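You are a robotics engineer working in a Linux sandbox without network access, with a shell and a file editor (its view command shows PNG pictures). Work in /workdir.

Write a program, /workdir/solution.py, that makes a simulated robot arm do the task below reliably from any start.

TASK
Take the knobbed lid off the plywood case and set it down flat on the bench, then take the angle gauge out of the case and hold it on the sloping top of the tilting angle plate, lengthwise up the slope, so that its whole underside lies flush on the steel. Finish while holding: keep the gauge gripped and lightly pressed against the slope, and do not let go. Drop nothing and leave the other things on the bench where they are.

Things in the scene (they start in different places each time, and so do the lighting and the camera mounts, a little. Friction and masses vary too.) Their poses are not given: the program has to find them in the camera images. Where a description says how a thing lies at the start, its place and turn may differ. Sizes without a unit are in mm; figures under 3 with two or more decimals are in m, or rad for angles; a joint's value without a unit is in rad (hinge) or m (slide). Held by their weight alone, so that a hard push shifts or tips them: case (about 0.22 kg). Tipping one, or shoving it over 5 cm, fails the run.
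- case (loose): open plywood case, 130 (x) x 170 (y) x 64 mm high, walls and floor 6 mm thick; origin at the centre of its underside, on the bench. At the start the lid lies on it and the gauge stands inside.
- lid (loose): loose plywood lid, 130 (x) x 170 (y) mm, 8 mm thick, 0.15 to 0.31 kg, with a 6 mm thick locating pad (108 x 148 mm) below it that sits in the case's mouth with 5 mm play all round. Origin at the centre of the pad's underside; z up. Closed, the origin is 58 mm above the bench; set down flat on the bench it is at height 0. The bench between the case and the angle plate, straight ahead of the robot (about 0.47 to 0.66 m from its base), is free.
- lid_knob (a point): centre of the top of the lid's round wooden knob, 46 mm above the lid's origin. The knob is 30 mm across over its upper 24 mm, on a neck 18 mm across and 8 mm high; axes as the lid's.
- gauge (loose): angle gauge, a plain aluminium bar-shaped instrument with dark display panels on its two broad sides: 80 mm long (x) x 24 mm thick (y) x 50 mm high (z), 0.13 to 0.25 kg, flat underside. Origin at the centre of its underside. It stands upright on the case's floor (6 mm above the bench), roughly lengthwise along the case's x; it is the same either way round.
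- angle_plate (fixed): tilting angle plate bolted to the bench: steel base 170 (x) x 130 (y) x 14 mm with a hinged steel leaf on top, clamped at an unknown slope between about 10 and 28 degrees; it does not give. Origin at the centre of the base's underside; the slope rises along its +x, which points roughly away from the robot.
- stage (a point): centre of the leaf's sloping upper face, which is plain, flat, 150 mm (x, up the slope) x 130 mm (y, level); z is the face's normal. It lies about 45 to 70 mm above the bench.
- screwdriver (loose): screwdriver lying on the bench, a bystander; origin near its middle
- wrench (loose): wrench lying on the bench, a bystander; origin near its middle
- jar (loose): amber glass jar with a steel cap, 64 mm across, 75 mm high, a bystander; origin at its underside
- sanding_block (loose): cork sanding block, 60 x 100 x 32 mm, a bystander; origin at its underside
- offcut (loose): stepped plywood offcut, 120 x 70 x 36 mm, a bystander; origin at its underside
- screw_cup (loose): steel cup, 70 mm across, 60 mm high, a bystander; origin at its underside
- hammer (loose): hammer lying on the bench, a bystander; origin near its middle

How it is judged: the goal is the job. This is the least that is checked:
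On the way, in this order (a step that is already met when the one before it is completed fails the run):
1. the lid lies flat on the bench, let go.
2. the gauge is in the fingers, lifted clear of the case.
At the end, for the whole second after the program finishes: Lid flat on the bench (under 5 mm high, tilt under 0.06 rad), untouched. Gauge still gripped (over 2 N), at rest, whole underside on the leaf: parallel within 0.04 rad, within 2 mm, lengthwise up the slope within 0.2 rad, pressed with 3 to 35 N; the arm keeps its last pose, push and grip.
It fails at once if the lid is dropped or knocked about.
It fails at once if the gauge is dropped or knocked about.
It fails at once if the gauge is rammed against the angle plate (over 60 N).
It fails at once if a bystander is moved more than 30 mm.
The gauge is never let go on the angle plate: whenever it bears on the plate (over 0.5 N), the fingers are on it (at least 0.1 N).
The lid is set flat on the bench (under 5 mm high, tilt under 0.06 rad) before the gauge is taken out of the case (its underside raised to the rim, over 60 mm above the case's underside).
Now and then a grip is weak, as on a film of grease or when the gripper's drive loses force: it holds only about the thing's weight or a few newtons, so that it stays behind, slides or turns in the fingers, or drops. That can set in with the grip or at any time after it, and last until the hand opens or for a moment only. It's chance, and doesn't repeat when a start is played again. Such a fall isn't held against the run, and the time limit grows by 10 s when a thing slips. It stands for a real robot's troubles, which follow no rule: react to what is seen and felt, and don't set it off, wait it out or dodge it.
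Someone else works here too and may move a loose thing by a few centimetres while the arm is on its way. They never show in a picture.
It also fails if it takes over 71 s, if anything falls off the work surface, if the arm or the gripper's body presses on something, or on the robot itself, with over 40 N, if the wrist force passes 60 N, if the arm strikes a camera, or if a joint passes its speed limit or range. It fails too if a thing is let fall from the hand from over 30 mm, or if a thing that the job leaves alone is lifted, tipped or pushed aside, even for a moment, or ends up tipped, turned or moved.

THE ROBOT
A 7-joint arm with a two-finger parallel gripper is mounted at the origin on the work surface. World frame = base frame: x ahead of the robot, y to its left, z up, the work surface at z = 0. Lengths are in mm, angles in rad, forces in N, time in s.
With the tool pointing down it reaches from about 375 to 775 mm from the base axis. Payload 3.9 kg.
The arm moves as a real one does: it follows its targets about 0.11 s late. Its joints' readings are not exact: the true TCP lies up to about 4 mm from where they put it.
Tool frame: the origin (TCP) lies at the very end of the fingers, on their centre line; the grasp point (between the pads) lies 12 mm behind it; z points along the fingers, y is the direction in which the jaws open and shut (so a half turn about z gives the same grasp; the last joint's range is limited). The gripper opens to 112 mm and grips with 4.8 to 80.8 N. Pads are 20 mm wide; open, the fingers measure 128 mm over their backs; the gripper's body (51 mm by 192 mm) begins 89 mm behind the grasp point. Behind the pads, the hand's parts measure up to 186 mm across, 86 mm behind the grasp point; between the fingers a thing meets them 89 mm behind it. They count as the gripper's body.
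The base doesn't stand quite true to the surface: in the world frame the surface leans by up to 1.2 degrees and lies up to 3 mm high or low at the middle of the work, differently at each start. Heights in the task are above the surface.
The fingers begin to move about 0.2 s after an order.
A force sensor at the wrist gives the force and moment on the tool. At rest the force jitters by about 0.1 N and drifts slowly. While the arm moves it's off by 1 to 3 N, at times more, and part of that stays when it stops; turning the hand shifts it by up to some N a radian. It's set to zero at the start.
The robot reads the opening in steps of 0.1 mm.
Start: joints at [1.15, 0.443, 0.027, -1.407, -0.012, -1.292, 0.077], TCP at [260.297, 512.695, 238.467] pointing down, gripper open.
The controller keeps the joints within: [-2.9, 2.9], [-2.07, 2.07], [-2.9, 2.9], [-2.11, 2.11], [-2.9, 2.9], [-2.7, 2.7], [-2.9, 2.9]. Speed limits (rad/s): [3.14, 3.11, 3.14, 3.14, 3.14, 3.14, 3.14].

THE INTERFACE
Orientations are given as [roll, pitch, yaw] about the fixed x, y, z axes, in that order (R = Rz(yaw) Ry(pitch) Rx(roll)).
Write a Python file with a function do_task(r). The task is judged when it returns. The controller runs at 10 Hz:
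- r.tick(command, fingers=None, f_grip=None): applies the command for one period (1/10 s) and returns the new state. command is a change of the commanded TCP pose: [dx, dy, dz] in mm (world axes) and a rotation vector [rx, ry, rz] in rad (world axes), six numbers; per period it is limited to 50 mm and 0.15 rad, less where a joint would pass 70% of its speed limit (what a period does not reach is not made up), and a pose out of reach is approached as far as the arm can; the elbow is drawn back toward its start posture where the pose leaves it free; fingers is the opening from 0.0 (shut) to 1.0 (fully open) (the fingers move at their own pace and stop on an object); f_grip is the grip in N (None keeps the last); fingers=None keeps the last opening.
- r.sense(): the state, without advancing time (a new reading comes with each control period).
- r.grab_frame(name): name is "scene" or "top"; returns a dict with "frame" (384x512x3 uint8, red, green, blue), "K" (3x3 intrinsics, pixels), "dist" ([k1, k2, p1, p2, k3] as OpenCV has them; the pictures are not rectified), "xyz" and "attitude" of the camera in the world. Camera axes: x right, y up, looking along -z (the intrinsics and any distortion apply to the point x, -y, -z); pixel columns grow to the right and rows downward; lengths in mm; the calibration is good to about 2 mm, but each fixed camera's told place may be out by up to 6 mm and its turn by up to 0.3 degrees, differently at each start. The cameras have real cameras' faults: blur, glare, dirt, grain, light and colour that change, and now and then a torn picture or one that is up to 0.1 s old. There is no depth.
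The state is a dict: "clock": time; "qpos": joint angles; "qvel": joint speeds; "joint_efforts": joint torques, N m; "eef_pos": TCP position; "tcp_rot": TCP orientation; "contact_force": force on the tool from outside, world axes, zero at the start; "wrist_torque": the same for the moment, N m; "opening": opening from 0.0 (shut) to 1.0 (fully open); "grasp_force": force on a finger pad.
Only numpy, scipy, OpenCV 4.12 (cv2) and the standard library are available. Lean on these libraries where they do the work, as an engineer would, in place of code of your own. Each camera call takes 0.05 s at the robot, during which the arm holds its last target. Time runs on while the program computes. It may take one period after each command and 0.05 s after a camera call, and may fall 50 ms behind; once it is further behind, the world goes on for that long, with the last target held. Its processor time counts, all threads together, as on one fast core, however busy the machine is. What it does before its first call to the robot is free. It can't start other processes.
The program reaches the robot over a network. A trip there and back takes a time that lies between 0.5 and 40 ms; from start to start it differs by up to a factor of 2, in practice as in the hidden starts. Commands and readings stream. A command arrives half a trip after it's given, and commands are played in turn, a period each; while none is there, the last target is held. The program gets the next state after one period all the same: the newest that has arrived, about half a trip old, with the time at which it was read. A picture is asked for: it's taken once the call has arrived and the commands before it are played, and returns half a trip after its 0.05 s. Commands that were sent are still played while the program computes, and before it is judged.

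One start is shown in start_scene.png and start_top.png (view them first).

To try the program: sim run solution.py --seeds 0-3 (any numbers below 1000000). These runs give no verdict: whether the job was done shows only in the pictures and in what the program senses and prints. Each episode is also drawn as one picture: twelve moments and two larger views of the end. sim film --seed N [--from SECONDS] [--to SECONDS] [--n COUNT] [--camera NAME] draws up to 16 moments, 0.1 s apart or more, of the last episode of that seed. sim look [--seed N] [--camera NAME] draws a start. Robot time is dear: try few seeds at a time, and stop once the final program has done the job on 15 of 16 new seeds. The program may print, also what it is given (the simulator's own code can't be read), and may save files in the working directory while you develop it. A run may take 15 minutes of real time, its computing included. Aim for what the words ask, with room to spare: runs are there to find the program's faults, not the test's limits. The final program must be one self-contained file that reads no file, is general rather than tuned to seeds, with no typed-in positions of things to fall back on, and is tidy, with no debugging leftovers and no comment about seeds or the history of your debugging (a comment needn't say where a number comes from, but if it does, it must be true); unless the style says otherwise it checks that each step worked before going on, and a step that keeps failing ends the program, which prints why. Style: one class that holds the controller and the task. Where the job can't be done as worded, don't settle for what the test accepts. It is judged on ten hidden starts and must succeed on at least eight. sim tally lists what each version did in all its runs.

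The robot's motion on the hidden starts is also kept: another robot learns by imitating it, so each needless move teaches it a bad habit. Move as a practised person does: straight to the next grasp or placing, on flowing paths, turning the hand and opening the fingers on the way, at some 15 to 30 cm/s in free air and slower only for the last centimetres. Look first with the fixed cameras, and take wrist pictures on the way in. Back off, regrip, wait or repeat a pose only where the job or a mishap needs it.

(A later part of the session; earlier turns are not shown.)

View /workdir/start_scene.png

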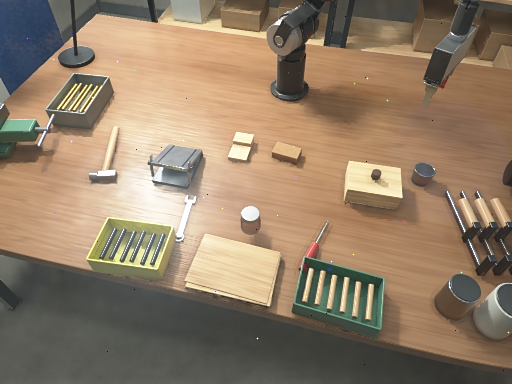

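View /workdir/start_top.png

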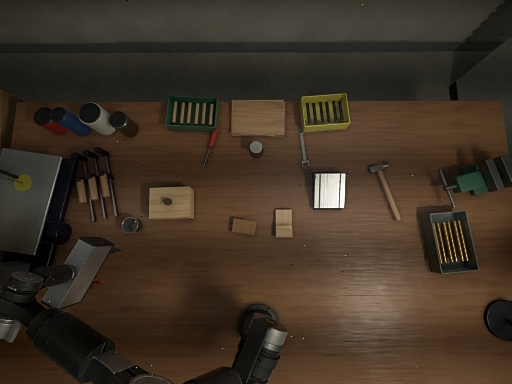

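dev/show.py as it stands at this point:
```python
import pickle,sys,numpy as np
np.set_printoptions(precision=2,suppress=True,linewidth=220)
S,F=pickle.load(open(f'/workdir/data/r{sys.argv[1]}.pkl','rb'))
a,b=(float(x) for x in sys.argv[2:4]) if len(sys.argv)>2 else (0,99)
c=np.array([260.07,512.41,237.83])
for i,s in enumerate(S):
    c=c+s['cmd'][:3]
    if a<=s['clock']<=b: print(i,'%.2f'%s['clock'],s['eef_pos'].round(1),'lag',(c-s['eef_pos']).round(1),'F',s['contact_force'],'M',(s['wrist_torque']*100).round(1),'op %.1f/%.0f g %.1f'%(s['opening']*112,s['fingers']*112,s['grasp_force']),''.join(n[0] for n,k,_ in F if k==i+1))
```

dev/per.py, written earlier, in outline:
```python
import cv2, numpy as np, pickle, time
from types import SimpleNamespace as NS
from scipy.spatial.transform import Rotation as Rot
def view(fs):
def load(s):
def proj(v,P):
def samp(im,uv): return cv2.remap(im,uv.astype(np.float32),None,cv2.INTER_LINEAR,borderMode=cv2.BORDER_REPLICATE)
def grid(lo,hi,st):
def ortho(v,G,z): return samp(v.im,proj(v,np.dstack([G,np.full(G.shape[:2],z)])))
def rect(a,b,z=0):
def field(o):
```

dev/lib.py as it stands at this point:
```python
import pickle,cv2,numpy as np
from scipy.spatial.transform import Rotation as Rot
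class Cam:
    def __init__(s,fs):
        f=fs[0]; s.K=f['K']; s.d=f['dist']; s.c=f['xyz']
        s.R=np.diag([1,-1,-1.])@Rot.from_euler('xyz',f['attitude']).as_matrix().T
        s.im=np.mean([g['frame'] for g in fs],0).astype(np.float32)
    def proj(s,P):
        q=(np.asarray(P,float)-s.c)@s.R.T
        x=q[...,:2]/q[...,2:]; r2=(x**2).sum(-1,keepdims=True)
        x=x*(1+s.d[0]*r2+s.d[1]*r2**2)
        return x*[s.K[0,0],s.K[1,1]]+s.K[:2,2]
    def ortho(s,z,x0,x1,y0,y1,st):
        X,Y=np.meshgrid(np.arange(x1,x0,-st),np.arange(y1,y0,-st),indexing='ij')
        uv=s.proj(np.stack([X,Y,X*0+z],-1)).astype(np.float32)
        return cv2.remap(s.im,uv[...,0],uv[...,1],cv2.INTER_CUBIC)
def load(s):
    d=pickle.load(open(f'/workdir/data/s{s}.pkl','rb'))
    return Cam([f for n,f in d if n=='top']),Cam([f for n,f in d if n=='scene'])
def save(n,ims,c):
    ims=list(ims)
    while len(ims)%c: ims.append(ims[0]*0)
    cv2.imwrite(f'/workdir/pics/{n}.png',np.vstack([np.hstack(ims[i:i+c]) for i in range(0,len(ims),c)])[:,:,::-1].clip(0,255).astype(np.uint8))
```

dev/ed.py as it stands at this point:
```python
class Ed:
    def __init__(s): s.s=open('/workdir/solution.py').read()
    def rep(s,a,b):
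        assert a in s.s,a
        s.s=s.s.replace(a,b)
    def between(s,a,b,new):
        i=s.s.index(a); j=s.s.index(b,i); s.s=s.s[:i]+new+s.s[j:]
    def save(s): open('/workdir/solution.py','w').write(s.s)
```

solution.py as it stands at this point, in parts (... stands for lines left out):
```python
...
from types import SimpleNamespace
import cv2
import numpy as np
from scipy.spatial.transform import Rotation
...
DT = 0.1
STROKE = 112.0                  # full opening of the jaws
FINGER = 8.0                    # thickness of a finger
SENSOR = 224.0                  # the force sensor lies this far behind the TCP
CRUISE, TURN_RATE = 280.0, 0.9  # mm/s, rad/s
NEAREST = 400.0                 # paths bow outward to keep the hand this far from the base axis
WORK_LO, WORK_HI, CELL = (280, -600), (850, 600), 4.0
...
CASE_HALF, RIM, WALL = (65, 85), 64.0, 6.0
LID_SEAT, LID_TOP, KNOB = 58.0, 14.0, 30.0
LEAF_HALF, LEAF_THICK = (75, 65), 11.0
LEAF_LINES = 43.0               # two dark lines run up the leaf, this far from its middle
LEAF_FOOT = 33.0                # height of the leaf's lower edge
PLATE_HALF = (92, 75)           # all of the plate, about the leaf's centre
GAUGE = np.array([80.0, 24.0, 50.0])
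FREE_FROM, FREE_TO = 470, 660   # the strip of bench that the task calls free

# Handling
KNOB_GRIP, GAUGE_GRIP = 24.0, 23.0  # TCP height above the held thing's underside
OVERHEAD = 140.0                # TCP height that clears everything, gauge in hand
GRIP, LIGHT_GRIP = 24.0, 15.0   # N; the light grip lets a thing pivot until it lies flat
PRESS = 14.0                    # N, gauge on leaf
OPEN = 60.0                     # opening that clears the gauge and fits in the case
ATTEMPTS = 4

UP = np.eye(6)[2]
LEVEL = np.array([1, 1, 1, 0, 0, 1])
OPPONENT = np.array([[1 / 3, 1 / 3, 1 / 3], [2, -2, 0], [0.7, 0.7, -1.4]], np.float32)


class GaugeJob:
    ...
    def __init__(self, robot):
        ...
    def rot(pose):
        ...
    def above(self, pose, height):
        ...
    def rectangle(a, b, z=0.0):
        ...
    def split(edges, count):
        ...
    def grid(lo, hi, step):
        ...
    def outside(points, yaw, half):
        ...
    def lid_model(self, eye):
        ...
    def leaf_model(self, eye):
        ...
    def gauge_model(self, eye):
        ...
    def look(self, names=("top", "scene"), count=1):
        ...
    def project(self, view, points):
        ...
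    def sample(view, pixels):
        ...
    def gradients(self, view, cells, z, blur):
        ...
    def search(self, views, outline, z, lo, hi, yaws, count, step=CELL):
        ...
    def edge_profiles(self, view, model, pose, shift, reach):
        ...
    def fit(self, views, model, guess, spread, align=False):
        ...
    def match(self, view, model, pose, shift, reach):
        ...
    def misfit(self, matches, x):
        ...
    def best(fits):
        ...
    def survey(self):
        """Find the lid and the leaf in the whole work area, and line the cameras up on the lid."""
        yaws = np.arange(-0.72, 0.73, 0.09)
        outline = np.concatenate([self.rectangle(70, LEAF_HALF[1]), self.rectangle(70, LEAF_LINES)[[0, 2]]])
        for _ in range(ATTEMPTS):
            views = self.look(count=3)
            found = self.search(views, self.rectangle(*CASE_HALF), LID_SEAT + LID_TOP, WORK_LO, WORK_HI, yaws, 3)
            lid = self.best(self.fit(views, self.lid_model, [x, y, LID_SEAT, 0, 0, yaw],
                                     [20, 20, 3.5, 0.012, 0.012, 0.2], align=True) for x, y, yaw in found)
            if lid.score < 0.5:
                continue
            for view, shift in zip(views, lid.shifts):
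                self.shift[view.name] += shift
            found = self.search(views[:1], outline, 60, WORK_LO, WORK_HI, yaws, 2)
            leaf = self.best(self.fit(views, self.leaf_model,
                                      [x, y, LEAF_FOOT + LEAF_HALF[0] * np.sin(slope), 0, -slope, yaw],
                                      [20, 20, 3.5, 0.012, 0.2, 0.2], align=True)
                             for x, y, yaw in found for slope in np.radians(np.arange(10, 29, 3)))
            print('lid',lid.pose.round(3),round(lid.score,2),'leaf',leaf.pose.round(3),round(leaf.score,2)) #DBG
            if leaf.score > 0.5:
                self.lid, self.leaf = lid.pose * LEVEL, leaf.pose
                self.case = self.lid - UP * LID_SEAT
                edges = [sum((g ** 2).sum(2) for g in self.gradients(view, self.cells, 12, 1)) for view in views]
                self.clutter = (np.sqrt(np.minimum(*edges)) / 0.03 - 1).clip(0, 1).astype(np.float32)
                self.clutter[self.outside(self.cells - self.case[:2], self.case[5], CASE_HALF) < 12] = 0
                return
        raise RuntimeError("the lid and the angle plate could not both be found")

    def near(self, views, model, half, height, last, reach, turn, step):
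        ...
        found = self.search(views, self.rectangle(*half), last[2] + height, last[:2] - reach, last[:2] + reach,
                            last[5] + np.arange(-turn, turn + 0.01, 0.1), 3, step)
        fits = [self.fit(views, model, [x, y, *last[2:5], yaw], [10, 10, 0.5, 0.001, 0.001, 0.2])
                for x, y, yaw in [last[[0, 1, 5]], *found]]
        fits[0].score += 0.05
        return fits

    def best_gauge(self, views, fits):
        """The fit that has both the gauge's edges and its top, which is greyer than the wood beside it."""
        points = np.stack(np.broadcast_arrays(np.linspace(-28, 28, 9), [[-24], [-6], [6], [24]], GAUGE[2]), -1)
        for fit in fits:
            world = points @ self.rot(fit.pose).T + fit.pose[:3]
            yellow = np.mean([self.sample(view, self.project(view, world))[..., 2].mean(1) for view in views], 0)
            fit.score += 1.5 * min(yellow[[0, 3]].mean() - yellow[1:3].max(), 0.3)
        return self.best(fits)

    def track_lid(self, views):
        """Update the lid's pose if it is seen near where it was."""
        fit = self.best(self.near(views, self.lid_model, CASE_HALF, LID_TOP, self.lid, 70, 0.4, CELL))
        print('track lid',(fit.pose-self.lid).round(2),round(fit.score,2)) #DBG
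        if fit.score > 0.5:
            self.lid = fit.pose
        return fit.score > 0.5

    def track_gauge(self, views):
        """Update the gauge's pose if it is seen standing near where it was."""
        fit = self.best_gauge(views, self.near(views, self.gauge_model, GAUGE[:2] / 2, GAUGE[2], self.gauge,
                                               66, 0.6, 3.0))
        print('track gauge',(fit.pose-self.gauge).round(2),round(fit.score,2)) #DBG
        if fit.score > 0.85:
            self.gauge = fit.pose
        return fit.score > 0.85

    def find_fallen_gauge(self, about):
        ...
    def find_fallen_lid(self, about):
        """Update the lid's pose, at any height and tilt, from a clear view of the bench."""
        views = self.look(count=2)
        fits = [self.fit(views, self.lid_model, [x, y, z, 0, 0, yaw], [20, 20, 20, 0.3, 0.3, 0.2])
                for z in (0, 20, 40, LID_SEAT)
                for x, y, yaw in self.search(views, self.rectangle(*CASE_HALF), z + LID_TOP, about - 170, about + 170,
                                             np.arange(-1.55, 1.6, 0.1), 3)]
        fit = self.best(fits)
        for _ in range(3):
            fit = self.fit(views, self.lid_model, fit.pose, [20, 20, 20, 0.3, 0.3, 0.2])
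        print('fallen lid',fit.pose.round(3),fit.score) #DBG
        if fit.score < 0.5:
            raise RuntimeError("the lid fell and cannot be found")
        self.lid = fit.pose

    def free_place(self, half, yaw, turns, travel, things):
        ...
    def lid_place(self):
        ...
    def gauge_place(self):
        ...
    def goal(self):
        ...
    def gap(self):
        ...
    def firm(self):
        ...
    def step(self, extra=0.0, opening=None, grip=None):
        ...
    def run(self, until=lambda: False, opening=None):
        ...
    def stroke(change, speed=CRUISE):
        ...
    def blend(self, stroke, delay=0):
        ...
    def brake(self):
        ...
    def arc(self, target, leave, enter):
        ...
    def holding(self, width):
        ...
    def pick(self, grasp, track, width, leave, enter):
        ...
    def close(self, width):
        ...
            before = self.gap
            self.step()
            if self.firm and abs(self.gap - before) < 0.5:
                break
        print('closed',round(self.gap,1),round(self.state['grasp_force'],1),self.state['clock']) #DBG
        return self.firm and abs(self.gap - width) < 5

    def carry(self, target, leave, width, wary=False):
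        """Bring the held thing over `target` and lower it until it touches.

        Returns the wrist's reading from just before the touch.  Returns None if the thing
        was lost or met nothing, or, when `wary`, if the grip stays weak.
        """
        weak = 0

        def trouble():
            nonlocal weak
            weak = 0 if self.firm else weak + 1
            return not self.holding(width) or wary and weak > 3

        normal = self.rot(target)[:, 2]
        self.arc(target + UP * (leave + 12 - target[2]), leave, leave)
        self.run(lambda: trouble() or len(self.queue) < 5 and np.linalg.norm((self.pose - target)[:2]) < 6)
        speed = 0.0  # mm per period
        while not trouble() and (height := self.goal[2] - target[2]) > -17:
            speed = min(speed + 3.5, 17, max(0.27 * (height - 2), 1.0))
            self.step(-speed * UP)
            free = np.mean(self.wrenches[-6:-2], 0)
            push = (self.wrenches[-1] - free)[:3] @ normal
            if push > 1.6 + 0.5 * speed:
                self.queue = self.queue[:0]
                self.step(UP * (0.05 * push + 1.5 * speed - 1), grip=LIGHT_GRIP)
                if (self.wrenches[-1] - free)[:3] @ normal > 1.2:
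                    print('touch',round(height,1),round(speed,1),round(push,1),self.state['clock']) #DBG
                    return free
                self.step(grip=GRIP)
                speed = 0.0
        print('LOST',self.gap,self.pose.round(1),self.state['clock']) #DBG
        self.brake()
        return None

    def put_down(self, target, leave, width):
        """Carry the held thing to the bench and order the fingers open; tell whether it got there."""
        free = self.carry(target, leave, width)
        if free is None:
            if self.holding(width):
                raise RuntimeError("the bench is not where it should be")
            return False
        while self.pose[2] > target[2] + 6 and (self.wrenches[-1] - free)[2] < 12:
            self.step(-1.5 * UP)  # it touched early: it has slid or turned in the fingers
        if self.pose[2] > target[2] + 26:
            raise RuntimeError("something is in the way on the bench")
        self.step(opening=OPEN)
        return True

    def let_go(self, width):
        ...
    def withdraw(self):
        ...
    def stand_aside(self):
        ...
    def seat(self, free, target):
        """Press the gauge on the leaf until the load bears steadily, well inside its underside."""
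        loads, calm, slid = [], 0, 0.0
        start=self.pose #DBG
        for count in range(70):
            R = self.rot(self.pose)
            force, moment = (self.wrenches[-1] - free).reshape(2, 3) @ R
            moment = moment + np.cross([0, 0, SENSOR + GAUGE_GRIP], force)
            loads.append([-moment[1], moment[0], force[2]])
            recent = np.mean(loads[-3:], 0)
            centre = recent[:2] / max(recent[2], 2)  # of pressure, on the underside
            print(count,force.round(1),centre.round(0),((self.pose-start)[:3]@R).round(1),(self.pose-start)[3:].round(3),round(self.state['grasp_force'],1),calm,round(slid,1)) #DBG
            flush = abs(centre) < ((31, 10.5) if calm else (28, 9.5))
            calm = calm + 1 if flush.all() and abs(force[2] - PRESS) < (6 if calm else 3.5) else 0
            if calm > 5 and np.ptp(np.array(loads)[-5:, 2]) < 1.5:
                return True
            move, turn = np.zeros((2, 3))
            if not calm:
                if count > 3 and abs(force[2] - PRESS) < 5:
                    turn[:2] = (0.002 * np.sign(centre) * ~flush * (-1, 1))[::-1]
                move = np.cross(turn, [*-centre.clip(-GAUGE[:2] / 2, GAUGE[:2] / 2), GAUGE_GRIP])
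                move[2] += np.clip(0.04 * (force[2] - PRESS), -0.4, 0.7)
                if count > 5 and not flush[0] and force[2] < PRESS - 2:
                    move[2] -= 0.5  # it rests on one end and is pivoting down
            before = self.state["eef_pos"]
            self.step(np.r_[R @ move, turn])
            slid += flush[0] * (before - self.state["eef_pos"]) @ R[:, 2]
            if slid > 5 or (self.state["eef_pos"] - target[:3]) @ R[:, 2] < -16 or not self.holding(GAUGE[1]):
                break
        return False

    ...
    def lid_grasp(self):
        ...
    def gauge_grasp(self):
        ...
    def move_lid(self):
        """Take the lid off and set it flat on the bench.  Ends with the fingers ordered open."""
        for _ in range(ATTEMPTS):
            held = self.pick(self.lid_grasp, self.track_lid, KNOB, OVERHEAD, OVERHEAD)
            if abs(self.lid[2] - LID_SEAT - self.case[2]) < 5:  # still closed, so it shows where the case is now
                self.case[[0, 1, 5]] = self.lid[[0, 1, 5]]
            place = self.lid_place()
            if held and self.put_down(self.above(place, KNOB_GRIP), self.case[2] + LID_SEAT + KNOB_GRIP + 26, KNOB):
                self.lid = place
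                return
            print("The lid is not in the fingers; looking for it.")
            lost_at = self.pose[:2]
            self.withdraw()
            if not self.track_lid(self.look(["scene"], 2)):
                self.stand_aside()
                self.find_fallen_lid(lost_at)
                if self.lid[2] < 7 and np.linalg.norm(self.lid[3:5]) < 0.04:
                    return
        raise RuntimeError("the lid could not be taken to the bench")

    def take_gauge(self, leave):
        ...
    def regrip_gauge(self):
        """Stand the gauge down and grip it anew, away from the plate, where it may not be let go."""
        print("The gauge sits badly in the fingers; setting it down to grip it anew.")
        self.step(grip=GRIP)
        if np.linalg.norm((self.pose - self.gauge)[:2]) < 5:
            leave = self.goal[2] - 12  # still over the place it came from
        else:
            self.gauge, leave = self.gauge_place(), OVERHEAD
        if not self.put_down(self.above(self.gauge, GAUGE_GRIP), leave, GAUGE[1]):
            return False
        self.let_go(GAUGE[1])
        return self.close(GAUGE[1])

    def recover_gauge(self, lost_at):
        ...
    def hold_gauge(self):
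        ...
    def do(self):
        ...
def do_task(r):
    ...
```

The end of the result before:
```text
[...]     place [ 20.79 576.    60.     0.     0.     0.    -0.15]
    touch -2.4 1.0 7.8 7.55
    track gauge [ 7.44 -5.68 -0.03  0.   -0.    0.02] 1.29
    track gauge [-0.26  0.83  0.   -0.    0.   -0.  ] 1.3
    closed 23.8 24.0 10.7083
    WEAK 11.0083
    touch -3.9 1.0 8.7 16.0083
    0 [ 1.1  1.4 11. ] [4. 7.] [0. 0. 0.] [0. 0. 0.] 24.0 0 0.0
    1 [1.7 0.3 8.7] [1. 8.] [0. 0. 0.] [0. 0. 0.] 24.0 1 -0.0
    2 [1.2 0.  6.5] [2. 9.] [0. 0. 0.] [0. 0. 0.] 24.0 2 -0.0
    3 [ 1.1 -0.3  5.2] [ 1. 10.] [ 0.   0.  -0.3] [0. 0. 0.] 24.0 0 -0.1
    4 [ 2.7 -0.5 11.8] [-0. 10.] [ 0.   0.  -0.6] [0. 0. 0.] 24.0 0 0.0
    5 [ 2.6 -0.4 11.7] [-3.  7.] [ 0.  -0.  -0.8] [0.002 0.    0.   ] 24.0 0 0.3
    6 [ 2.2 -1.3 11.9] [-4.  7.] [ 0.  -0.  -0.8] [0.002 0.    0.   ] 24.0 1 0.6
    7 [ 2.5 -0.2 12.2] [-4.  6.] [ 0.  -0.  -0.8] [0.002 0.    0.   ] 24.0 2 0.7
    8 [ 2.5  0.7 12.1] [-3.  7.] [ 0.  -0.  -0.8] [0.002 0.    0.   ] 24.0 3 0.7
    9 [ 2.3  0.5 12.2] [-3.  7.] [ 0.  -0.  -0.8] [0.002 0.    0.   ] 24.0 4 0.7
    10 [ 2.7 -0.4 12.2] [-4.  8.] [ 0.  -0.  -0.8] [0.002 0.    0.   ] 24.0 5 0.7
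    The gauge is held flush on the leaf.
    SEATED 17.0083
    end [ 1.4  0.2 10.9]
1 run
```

```bash
cd /workdir; python dev/show.py 22 12.6 14.2; python dev/show.py 26 10.5 11.7; cd dev; python - <<'E'
from per import *
from lib import save
ims=[]
for s,c in ((23,(570,200)),(26,(566,346))):
    S,F=pickle.load(open(f'/workdir/data/r{s}.pkl','rb'))
    for n in ('top','scene'):
        fs=[f for m,k,f in F if m==n][-2:]
        v=view(fs); p=proj(v,np.array([*c,30.]))
        ims.append(cv2.resize(cv2.getRectSubPix(v.rgb,(120,80),tuple(p)),None,fx=6,fy=6,interpolation=cv2.INTER_CUBIC))
save('e',ims,2)
E
```

View /workdir/pics/e.png

```text
117 12.62 [ 548.  -302.    30.3] lag [-0.3 -0.3 -0.4] F [0.02 1.99 0.22] M [5.7 0.2 6.1] op 52.2/0 g 0.0 
118 12.72 [ 547.9 -302.    30. ] lag [-0.2 -0.3 -0.1] F [0.03 2.16 0.3 ] M [ 4.9 -0.3  6.4] op 40.4/0 g 0.0 
119 12.82 [ 547.7 -301.9   29.8] lag [-0.  -0.4  0.1] F [-0.09  2.27  0.24] M [ 5.  -0.8  7.1] op 28.0/0 g 0.0 
120 12.93 [ 547.7 -301.9   29.7] lag [-0.  -0.4  0.2] F [-2.1   4.19  6.57] M [42.8 44.7  6.6] op 23.8/0 g 24.0 
121 13.03 [ 547.8 -302.    29.6] lag [-0.1 -0.3  0.3] F [-2.57  4.9  10.53] M [59.8 51.4  5.9] op 23.8/0 g 24.0 
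122 13.12 [ 547.7 -302.    29.3] lag [-0.  -0.3  1.5] F [-0.02  1.81  0.59] M [-8.3 -4.9  6.9] op 24.0/0 g 10.7 
123 13.22 [ 547.7 -302.    29.2] lag [-0.  -0.3  5.6] F [-0.48  2.33  0.59] M [ 3.4 10.6  5.7] op 24.0/0 g 10.2 
124 13.32 [ 546.7 -301.5   31.8] lag [ 1.  -0.8 11.8] F [ 0.34  2.08 -1.11] M [-4.9 -3.3  6.8] op 24.0/0 g 10.2 
125 13.43 [ 544.4 -300.3   40.3] lag [ 3.3 -1.9 16.7] F [-1.04  1.9  -1.43] M [-2.4  7.6  6.7] op 24.0/0 g 10.2 
126 13.53 [ 546.1 -301.    54.5] lag [ 1.6 -1.3 10.8] F [-0.5   2.39  0.16] M [13.5 -0.6  8.6] op 22.0/0 g 0.2 
127 13.62 [ 547.9 -302.    65.4] lag [-0.2 -0.3  3.2] F [0.13 2.46 1.01] M [ 5.  -2.5  7.5] op 3.3/0 g 0.0 
128 13.72 [ 548.1 -302.1   69.4] lag [-0.4 -0.3 -0.8] F [-0.18  2.65  0.68] M [6.9 0.8 7.7] op 0.4/60 g 0.0 
129 13.82 [ 547.9 -302.1   69.6] lag [-0.2 -0.4 -1.1] F [-0.13  2.78 -0.04] M [7.  1.9 7.7] op 0.4/60 g 0.0 
130 13.93 [ 547.9 -302.1   69.5] lag [-0.1 -0.4 -1. ] F [-0.14  2.58  0.04] M [7.1 1.4 7.9] op 8.2/60 g 0.0 
131 14.03 [ 547.7 -302.1   69.5] lag [ 0.  -0.3  0.5] F [-0.17  2.49 -0.07] M [7.3 0.4 7.4] op 20.1/60 g 0.0 
132 14.12 [ 547.4 -301.9   70.5] lag [ 0.4 -0.6  5.5] F [-0.08  2.52 -0.57] M [ 4.8 -0.   7.5] op 32.5/60 g 0.0 
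96 10.52 [562.1 336.8  25.7] lag [-0.3 -0.3 -0.5] F [-0.3  -0.02  0.13] M [5.6 1.1 2.2] op 23.8/0 g 23.9 
97 10.62 [562.1 336.8  25.7] lag [-0.2 -0.3  0.4] F [-0.37  0.03  0.06] M [ 5.3  2.6 -0.6] op 23.8/0 g 23.9 
98 10.72 [562.1 336.8  25.6] lag [-0.2 -0.3  4.6] F [-0.36  0.06  0.13] M [ 6.7  2.7 -0.3] op 23.8/0 g 23.9 
99 10.82 [560.4 335.5  26.3] lag [ 1.5  1.  13. ] F [-0.04 -0.16 -2.97] M [ 2.7 -1.  -0.3] op 23.8/0 g 23.9 
100 10.92 [558.5 333.8  34.2] lag [ 3.3  2.7 19.1] F [-1.56 -0.8  -2.55] M [-3.9  6.2 -0.8] op 23.8/0 g 23.9 
101 11.02 [560.5 334.5  50.7] lag [ 1.3  2.  19.8] F [-0.67  0.5  -2.01] M [ 1.  -0.8 -0.3] op 23.8/0 g 23.9 
102 11.12 [562.3 334.9  70.2] lag [-0.4  1.6 18.4] F [ 0.99 -0.85 -0.89] M [ 2.1 -1.3  0.3] op 30.0/0 g 0.0 
103 11.22 [562.8 334.5  89. ] lag [-1.   2.  17.7] F [-0.52  0.17 -1.08] M [1.7 1.5 0.7] op 31.6/0 g 0.0 
104 11.32 [563.  334.1 107.2] lag [-1.1  2.4 16.6] F [ 0.12 -1.67 -0.43] M [-0.3  0.1  1.4] op 31.9/0 g 0.0 
105 11.42 [562.7 334.8 124.1] lag [-1.   0.2 13.7] F [-0.51 -1.19 -0.49] M [2.  0.3 1.3] op 24.1/0 g 0.0 
106 11.52 [562.2 334.8 137.4] lag [-0.8 -3.   4.9] F [-0.24 -0.28  1.3 ] M [2.7 0.8 1.8] op 12.2/0 g 0.0 
107 11.62 [561.7 333.2 143.3] lag [-0.3 -2.  -0. ] F [-0.46 -0.36  0.95] M [-0.4  2.1 -0.4] op 2.1/60 g 0.0
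```

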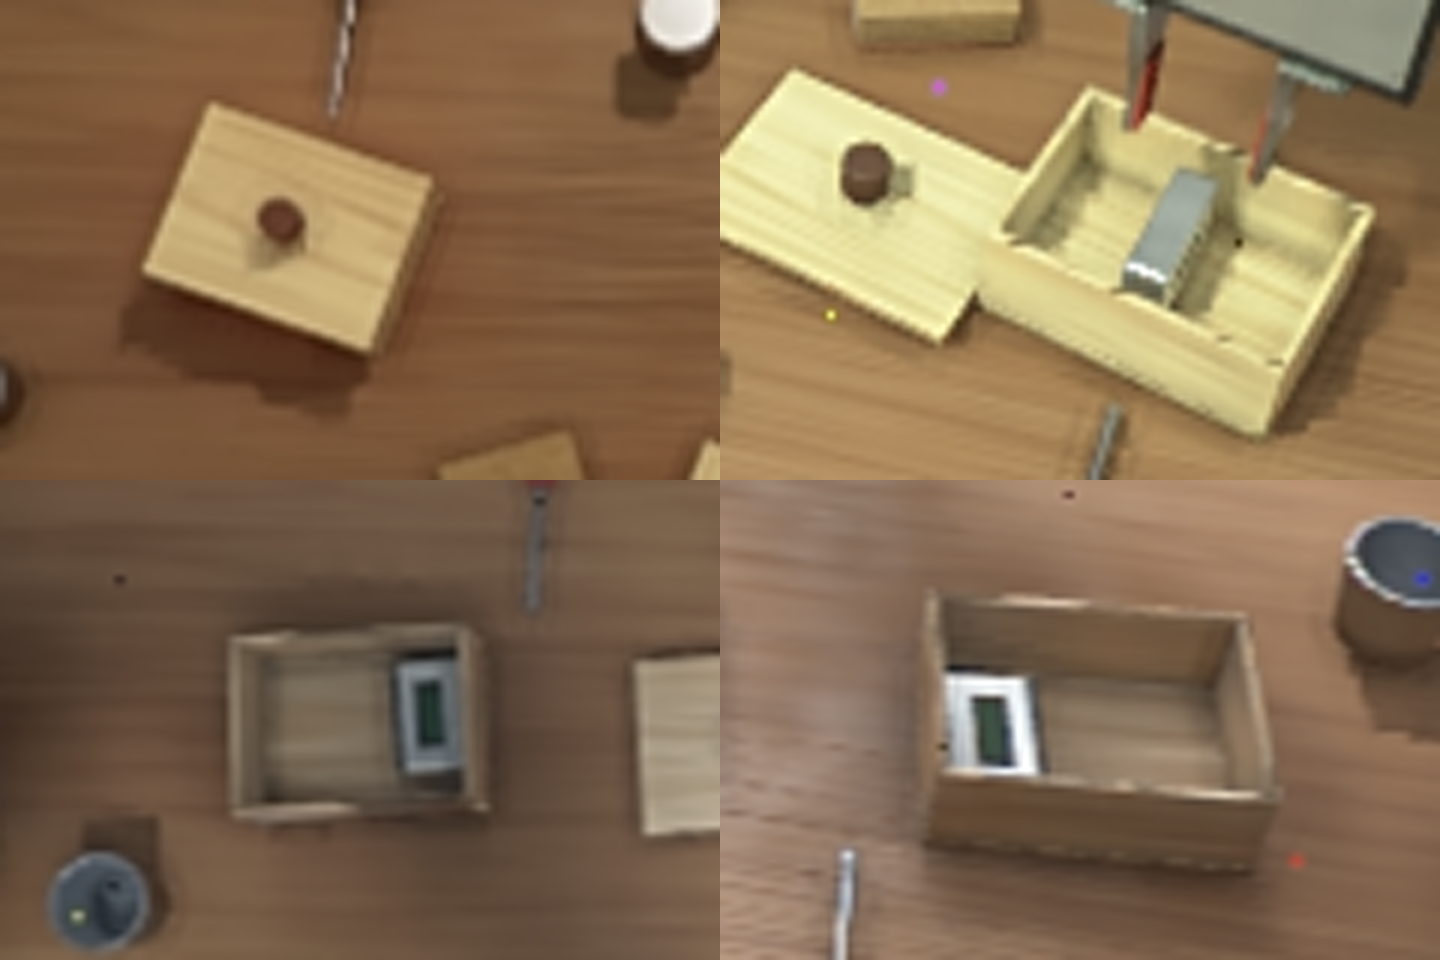

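```bash
cd /workdir/dev; python - <<'E'
from ed import Ed
e=Ed()
e.rep('''    def best_gauge(self''','''    def colours(self, views, pose, points):
        """Mean colour, over the views, of each row of points on a thing."""
        world = points @ self.rot(pose).T + pose[:3]
        return np.mean([self.sample(view, self.project(view, world)).mean(1) for view in views], 0)

    def best_lid(self, views, fits):
        """The fit that has both the lid's edges and its knob, which is darker than the board."""
        corners = self.rectangle(1, 1)[:, 0]
        points = np.stack([4 * corners + [0, 0, 34], 40 * corners + [0, 0, LID_TOP]])
        for fit in fits:
            knob, board = self.colours(views, fit.pose, points)[:, 0]
            fit.score *= np.clip((board - knob) / 0.25, 0, 1)
            fit.c=board-knob #DBG
        return self.best(fits)

    def best_gauge(self''')
e.rep('''            world = points @ self.rot(fit.pose).T + fit.pose[:3]
            yellow = np.mean([self.sample(view, self.project(view, world))[..., 2].mean(1) for view in views], 0)
''','''            yellow = self.colours(views, fit.pose, points)[:, 2]
''')
e.rep('''            lid = self.best(self.fit(views, self.lid_model, [x, y, LID_SEAT, 0, 0, yaw],
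                                     [20, 20, 3.5, 0.012, 0.012, 0.2], align=True) for x, y, yaw in found)''','''            lid = self.best(self.fit(views, self.lid_model, [x, y, LID_SEAT, 0, 0, yaw],
                                     [20, 20, 3.5, 0.012, 0.012, 0.2], align=True) for x, y, yaw in found)''')
e.rep("fit = self.best(self.near(views, self.lid_model, CASE_HALF, LID_TOP, self.lid, 70, 0.4, CELL))","fit = self.best_lid(views, self.near(views, self.lid_model, CASE_HALF, LID_TOP, self.lid, 70, 0.4, CELL))")
e.rep("round(2),round(fit.score,2)) #DBG\n        if fit.score > 0.5:","round(2),round(fit.score,2),round(fit.c,2)) #DBG\n        if fit.score > 0.5:")
e.rep("        fit = self.best(fits)\n        for _","        fit = self.best_lid(views, fits)\n        for _")
e.rep("width, wary=False):\n        \"\"\"Bring","width, wary):\n        \"\"\"Bring")
e.rep("was lost or met nothing, or, when `wary`, if the grip stays weak.","was lost or met nothing, or if the grip went weak within `wary` mm of setting out.")
e.rep("        weak = 0\n\n","        start, weak = self.pose[:2], 0\n\n")
e.rep("wary and weak > 3","weak > 1 and np.linalg.norm(self.pose[:2] - start) < wary")
e.rep("1.5 * speed - 1), grip=LIGHT_GRIP)","1.5 * speed - 1))")
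e.rep("                self.step(grip=GRIP)\n                speed","                speed")
e.rep("def put_down(self, target, leave, width):","def put_down(self, target, leave, width, wary=0):")
e.rep("self.carry(target, leave, width)\n","self.carry(target, leave, width, wary)\n")
e.rep("            if self.holding(width):\n                raise","            if self.holding(width) and self.firm:\n                raise")
e.rep("self.step(-1.5 * UP)  #","self.step(-1.5 * UP, grip=LIGHT_GRIP)  #")
e.rep("self.step(np.r_[R @ move, turn])","self.step(np.r_[R @ move, turn], grip=LIGHT_GRIP)")
e.rep("wary=True","wary=np.inf")
e.rep('''            if held and self.put_down(self.above(place, KNOB_GRIP), self.case[2] + LID_SEAT + KNOB_GRIP + 26, KNOB):
                self.lid = place
                return
            print("The lid is not in the fingers; looking for it.")
''','''            leave = self.case[2] + LID_SEAT + KNOB_GRIP + 26
            if held and self.put_down(self.above(place, KNOB_GRIP), leave, KNOB, wary=6):
                self.lid = place
                return
            print("The grip on the lid did not hold; trying again.")
            if held and self.holding(KNOB):
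                self.put_down(self.above(self.lid, KNOB_GRIP), self.goal[2] - 12, KNOB)
''')
e.rep('''            if not self.track_lid(self.look(["scene"], 2)):
                self.stand''','''            if attempt > 1 or not self.track_lid(self.look(["scene"], 2)):
                self.stand''')
e.rep('''        for _ in range(ATTEMPTS):
            held = self.pick(self.lid''','''        for attempt in range(ATTEMPTS):
            held = self.pick(self.lid''')
e.rep("ATTEMPTS = 4","ATTEMPTS = 5")
e.rep("(6 if calm else 3.5)","(6 if calm else 4.5)")
e.rep('''        print("The gauge sits badly in the fingers; setting it down to grip it anew.")
        self.step(grip=GRIP)
''','''        print("The gauge sits badly in the fingers; setting it down to grip it anew.")
        self.step(grip=GRIP)
''')
e.save()
E
cd ..; sed -n '/def pick/,$p' solution.py
```

```text
    def pick(self, grasp, track, width, leave, enter):
        """Go to grasp(), with a last look on the way in, and grip; tell whether that worked."""
        target, opening = grasp()
        self.arc(target, leave, enter)
        self.run(lambda: np.linalg.norm((self.goal - self.pose)[:2]) < 6 and self.pose[2] < enter + 15, opening)
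        if not track(self.look(["scene"])):
            track(self.look(["scene"], 2))
        latest, opening = grasp()
        change = latest - target
        if np.linalg.norm(change[:2]) > 10 or abs(change[5]) > 0.25:
            self.queue = self.queue[:0]
            self.arc(latest, enter - 12, enter - 12)
        elif np.linalg.norm(change[:2]) > 4:
            self.blend(self.stroke(change))
        free = np.mean(self.wrenches[-3:], 0)[2]
        self.run(lambda: len(self.queue) <= 1 or self.wrenches[-1][2] > free + 10, opening)
        if self.wrenches[-1][2] > free + 10:
            self.queue = self.queue[:0]
            self.step(UP * 20)
            return False
        return self.close(width)

    def close(self, width):
        """Grip; tell whether something of this width is firmly held."""
        self.step(opening=0, grip=GRIP)
        for _ in range(14):
            before = self.gap
            self.step()
            if self.firm and abs(self.gap - before) < 0.5:
                break
        print('closed',round(self.gap,1),round(self.state['grasp_force'],1),self.state['clock']) #DBG
        return self.firm and abs(self.gap - width) < 5

    def carry(self, target, leave, width, wary):
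        """Bring the held thing over `target` and lower it until it touches.

        Returns the wrist's reading from just before the touch.  Returns None if the thing
        was lost or met nothing, or if the grip went weak within `wary` mm of setting out.
        """
        start, weak = self.pose[:2], 0

        def trouble():
            nonlocal weak
            weak = 0 if self.firm else weak + 1
            return not self.holding(width) or weak > 1 and np.linalg.norm(self.pose[:2] - start) < wary

        normal = self.rot(target)[:, 2]
        self.arc(target + UP * (leave + 12 - target[2]), leave, leave)
        self.run(lambda: trouble() or len(self.queue) < 5 and np.linalg.norm((self.pose - target)[:2]) < 6)
        speed = 0.0  # mm per period
        while not trouble() and (height := self.goal[2] - target[2]) > -17:
            speed = min(speed + 3.5, 17, max(0.27 * (height - 2), 1.0))
            self.step(-speed * UP)
            free = np.mean(self.wrenches[-6:-2], 0)
            push = (self.wrenches[-1] - free)[:3] @ normal
            if push > 1.6 + 0.5 * speed:
                self.queue = self.queue[:0]
                self.step(UP * (0.05 * push + 1.5 * speed - 1))
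                if (self.wrenches[-1] - free)[:3] @ normal > 1.2:
                    print('touch',round(height,1),round(speed,1),round(push,1),self.state['clock']) #DBG
                    return free
                speed = 0.0
        print('LOST',self.gap,self.pose.round(1),self.state['clock']) #DBG
        self.brake()
        return None

    def put_down(self, target, leave, width, wary=0):
        """Carry the held thing to the bench and order the fingers open; tell whether it got there."""
        free = self.carry(target, leave, width, wary)
        if free is None:
            if self.holding(width) and self.firm:
                raise RuntimeError("the bench is not where it should be")
            return False
        while self.pose[2] > target[2] + 6 and (self.wrenches[-1] - free)[2] < 12:
            self.step(-1.5 * UP, grip=LIGHT_GRIP)  # it touched early: it has slid or turned in the fingers
        if self.pose[2] > target[2] + 26:
            raise RuntimeError("something is in the way on the bench")
        self.step(opening=OPEN)
        return True

    def let_go(self, width):
        """Wait for the opening fingers to clear the thing."""
        for _ in range(10):
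            if self.gap > width + 6:
                return
            self.step(opening=OPEN)
        raise RuntimeError("the fingers do not open")

    def withdraw(self):
        """Open the fingers and rise clear."""
        self.step(opening=OPEN)
        self.blend(self.stroke(UP * max(OVERHEAD - self.goal[2], 0), 200), 2)
        self.run()

    def stand_aside(self):
        """Go back to the start pose, where the arm hides nothing from the cameras."""
        self.arc(self.home, OVERHEAD, OVERHEAD)
        self.run()

    def seat(self, free, target):
        """Press the gauge on the leaf until the load bears steadily, well inside its underside."""
        loads, calm, slid = [], 0, 0.0
        start=self.pose #DBG
        for count in range(70):
            R = self.rot(self.pose)
            force, moment = (self.wrenches[-1] - free).reshape(2, 3) @ R
            moment = moment + np.cross([0, 0, SENSOR + GAUGE_GRIP], force)
            loads.append([-moment[1], moment[0], force[2]])
            recent = np.mean(loads[-3:], 0)
            centre = recent[:2] / max(recent[2], 2)  # of pressure, on the underside
            print(count,force.round(1),centre.round(0),((self.pose-start)[:3]@R).round(1),(self.pose-start)[3:].round(3),round(self.state['grasp_force'],1),calm,round(slid,1)) #DBG
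            flush = abs(centre) < ((31, 10.5) if calm else (28, 9.5))
            calm = calm + 1 if flush.all() and abs(force[2] - PRESS) < (6 if calm else 4.5) else 0
            if calm > 5 and np.ptp(np.array(loads)[-5:, 2]) < 1.5:
                return True
            move, turn = np.zeros((2, 3))
            if not calm:
                if count > 3 and abs(force[2] - PRESS) < 5:
                    turn[:2] = (0.002 * np.sign(centre) * ~flush * (-1, 1))[::-1]
                move = np.cross(turn, [*-centre.clip(-GAUGE[:2] / 2, GAUGE[:2] / 2), GAUGE_GRIP])
                move[2] += np.clip(0.04 * (force[2] - PRESS), -0.4, 0.7)
                if count > 5 and not flush[0] and force[2] < PRESS - 2:
                    move[2] -= 0.5  # it rests on one end and is pivoting down
            before = self.state["eef_pos"]
            self.step(np.r_[R @ move, turn], grip=LIGHT_GRIP)
            slid += flush[0] * (before - self.state["eef_pos"]) @ R[:, 2]
            if slid > 5 or (self.state["eef_pos"] - target[:3]) @ R[:, 2] < -16 or not self.holding(GAUGE[1]):
                break
        return False

    # ---------------------------------------------------------------------- task

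    def lid_grasp(self):
        return self.above(self.lid, KNOB_GRIP), OPEN + 12

    def gauge_grasp(self):
        """Pose and opening; the opening is narrowed beside a wall of the case or the lid's knob."""
        across = (self.gauge - self.case)[:3] @ self.rot(self.case)[:, 1]
        room = min(abs(CASE_HALF[1] - abs(across)) - WALL, np.linalg.norm((self.gauge - self.lid)[:2]) - KNOB)
        return self.above(self.gauge, GAUGE_GRIP), np.clip(2 * (room - FINGER - 8), 40, OPEN)

    def move_lid(self):
        """Take the lid off and set it flat on the bench.  Ends with the fingers ordered open."""
        for attempt in range(ATTEMPTS):
            held = self.pick(self.lid_grasp, self.track_lid, KNOB, OVERHEAD, OVERHEAD)
            if abs(self.lid[2] - LID_SEAT - self.case[2]) < 5:  # still closed, so it shows where the case is now
                self.case[[0, 1, 5]] = self.lid[[0, 1, 5]]
            place = self.lid_place()
            leave = self.case[2] + LID_SEAT + KNOB_GRIP + 26
            if held and self.put_down(self.above(place, KNOB_GRIP), leave, KNOB, wary=6):
                self.lid = place
                return
            print("The grip on the lid did not hold; trying again.")
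            if held and self.holding(KNOB):
                self.put_down(self.above(self.lid, KNOB_GRIP), self.goal[2] - 12, KNOB)
            lost_at = self.pose[:2]
            self.withdraw()
            if attempt > 1 or not self.track_lid(self.look(["scene"], 2)):
                self.stand_aside()
                self.find_fallen_lid(lost_at)
                if self.lid[2] < 7 and np.linalg.norm(self.lid[3:5]) < 0.04:
                    return
        raise RuntimeError("the lid could not be taken to the bench")

    def take_gauge(self, leave):
        return self.pick(self.gauge_grasp, self.track_gauge, GAUGE[1], leave, self.case[2] + RIM + 22)

    def regrip_gauge(self):
        """Stand the gauge down and grip it anew, away from the plate, where it may not be let go."""
        print("The gauge sits badly in the fingers; setting it down to grip it anew.")
        self.step(grip=GRIP)
        if np.linalg.norm((self.pose - self.gauge)[:2]) < 5:
            leave = self.goal[2] - 12  # still over the place it came from
        else:
            self.gauge, leave = self.gauge_place(), OVERHEAD
        if not self.put_down(self.above(self.gauge, GAUGE_GRIP), leave, GAUGE[1]):
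            return False
        self.let_go(GAUGE[1])
        return self.close(GAUGE[1])

    def recover_gauge(self, lost_at):
        print("The gauge is not in the fingers; looking for it.")
        self.withdraw()
        if np.linalg.norm(lost_at - self.gauge[:2]) > 60 or not self.track_gauge(self.look(["scene"], 2)):
            self.stand_aside()
            self.find_fallen_gauge(lost_at)
        return self.take_gauge(OVERHEAD - 12)

    def hold_gauge(self):
        """Take the gauge out of the case and press it flush on the leaf."""
        # A plate close to the base is easier to reach a little way up its slope.
        uphill = np.clip(0.4 * (520 - np.linalg.norm(self.leaf[:2])), 0, 18)
        target = self.leaf + np.r_[self.rot(self.leaf) @ [uphill, 0, GAUGE_GRIP], 0, 0, 0]
        self.gauge = self.case + UP * WALL
        views = self.look()
        seen = self.track_gauge(views) or self.track_gauge(views[1:])  # the arm may hide it from above
        self.let_go(KNOB)
        held = self.take_gauge(self.lid[2] + 60) if seen else self.recover_gauge(self.gauge[:2])
        for attempt in range(1, ATTEMPTS + 1):
            if held:
                free = self.carry(target, OVERHEAD, GAUGE[1], wary=np.inf)
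                if free is not None and self.seat(free, target):
                    self.free=free #DBG
                    return
            if attempt < ATTEMPTS:
                held = self.regrip_gauge() if held and self.holding(GAUGE[1]) else self.recover_gauge(self.pose[:2])
        raise RuntimeError("the gauge could not be held flush on the leaf")

    def do(self):
        np.set_printoptions(suppress=True,linewidth=200) #DBG
        try:
            self.survey()
            self.move_lid()
            self.hold_gauge()
            print("The gauge is held flush on the leaf.")
            print('SEATED',self.state['clock']) #DBG
            for _ in range(10): self.step() #DBG
            print('end',((self.wrenches[-1] - self.free)[:3] @ self.rot(self.pose)).round(1)) #DBG
        except RuntimeError as reason:
            print(f"Stopped: {reason}.")


def do_task(r):
    GaugeJob(r).do()
```

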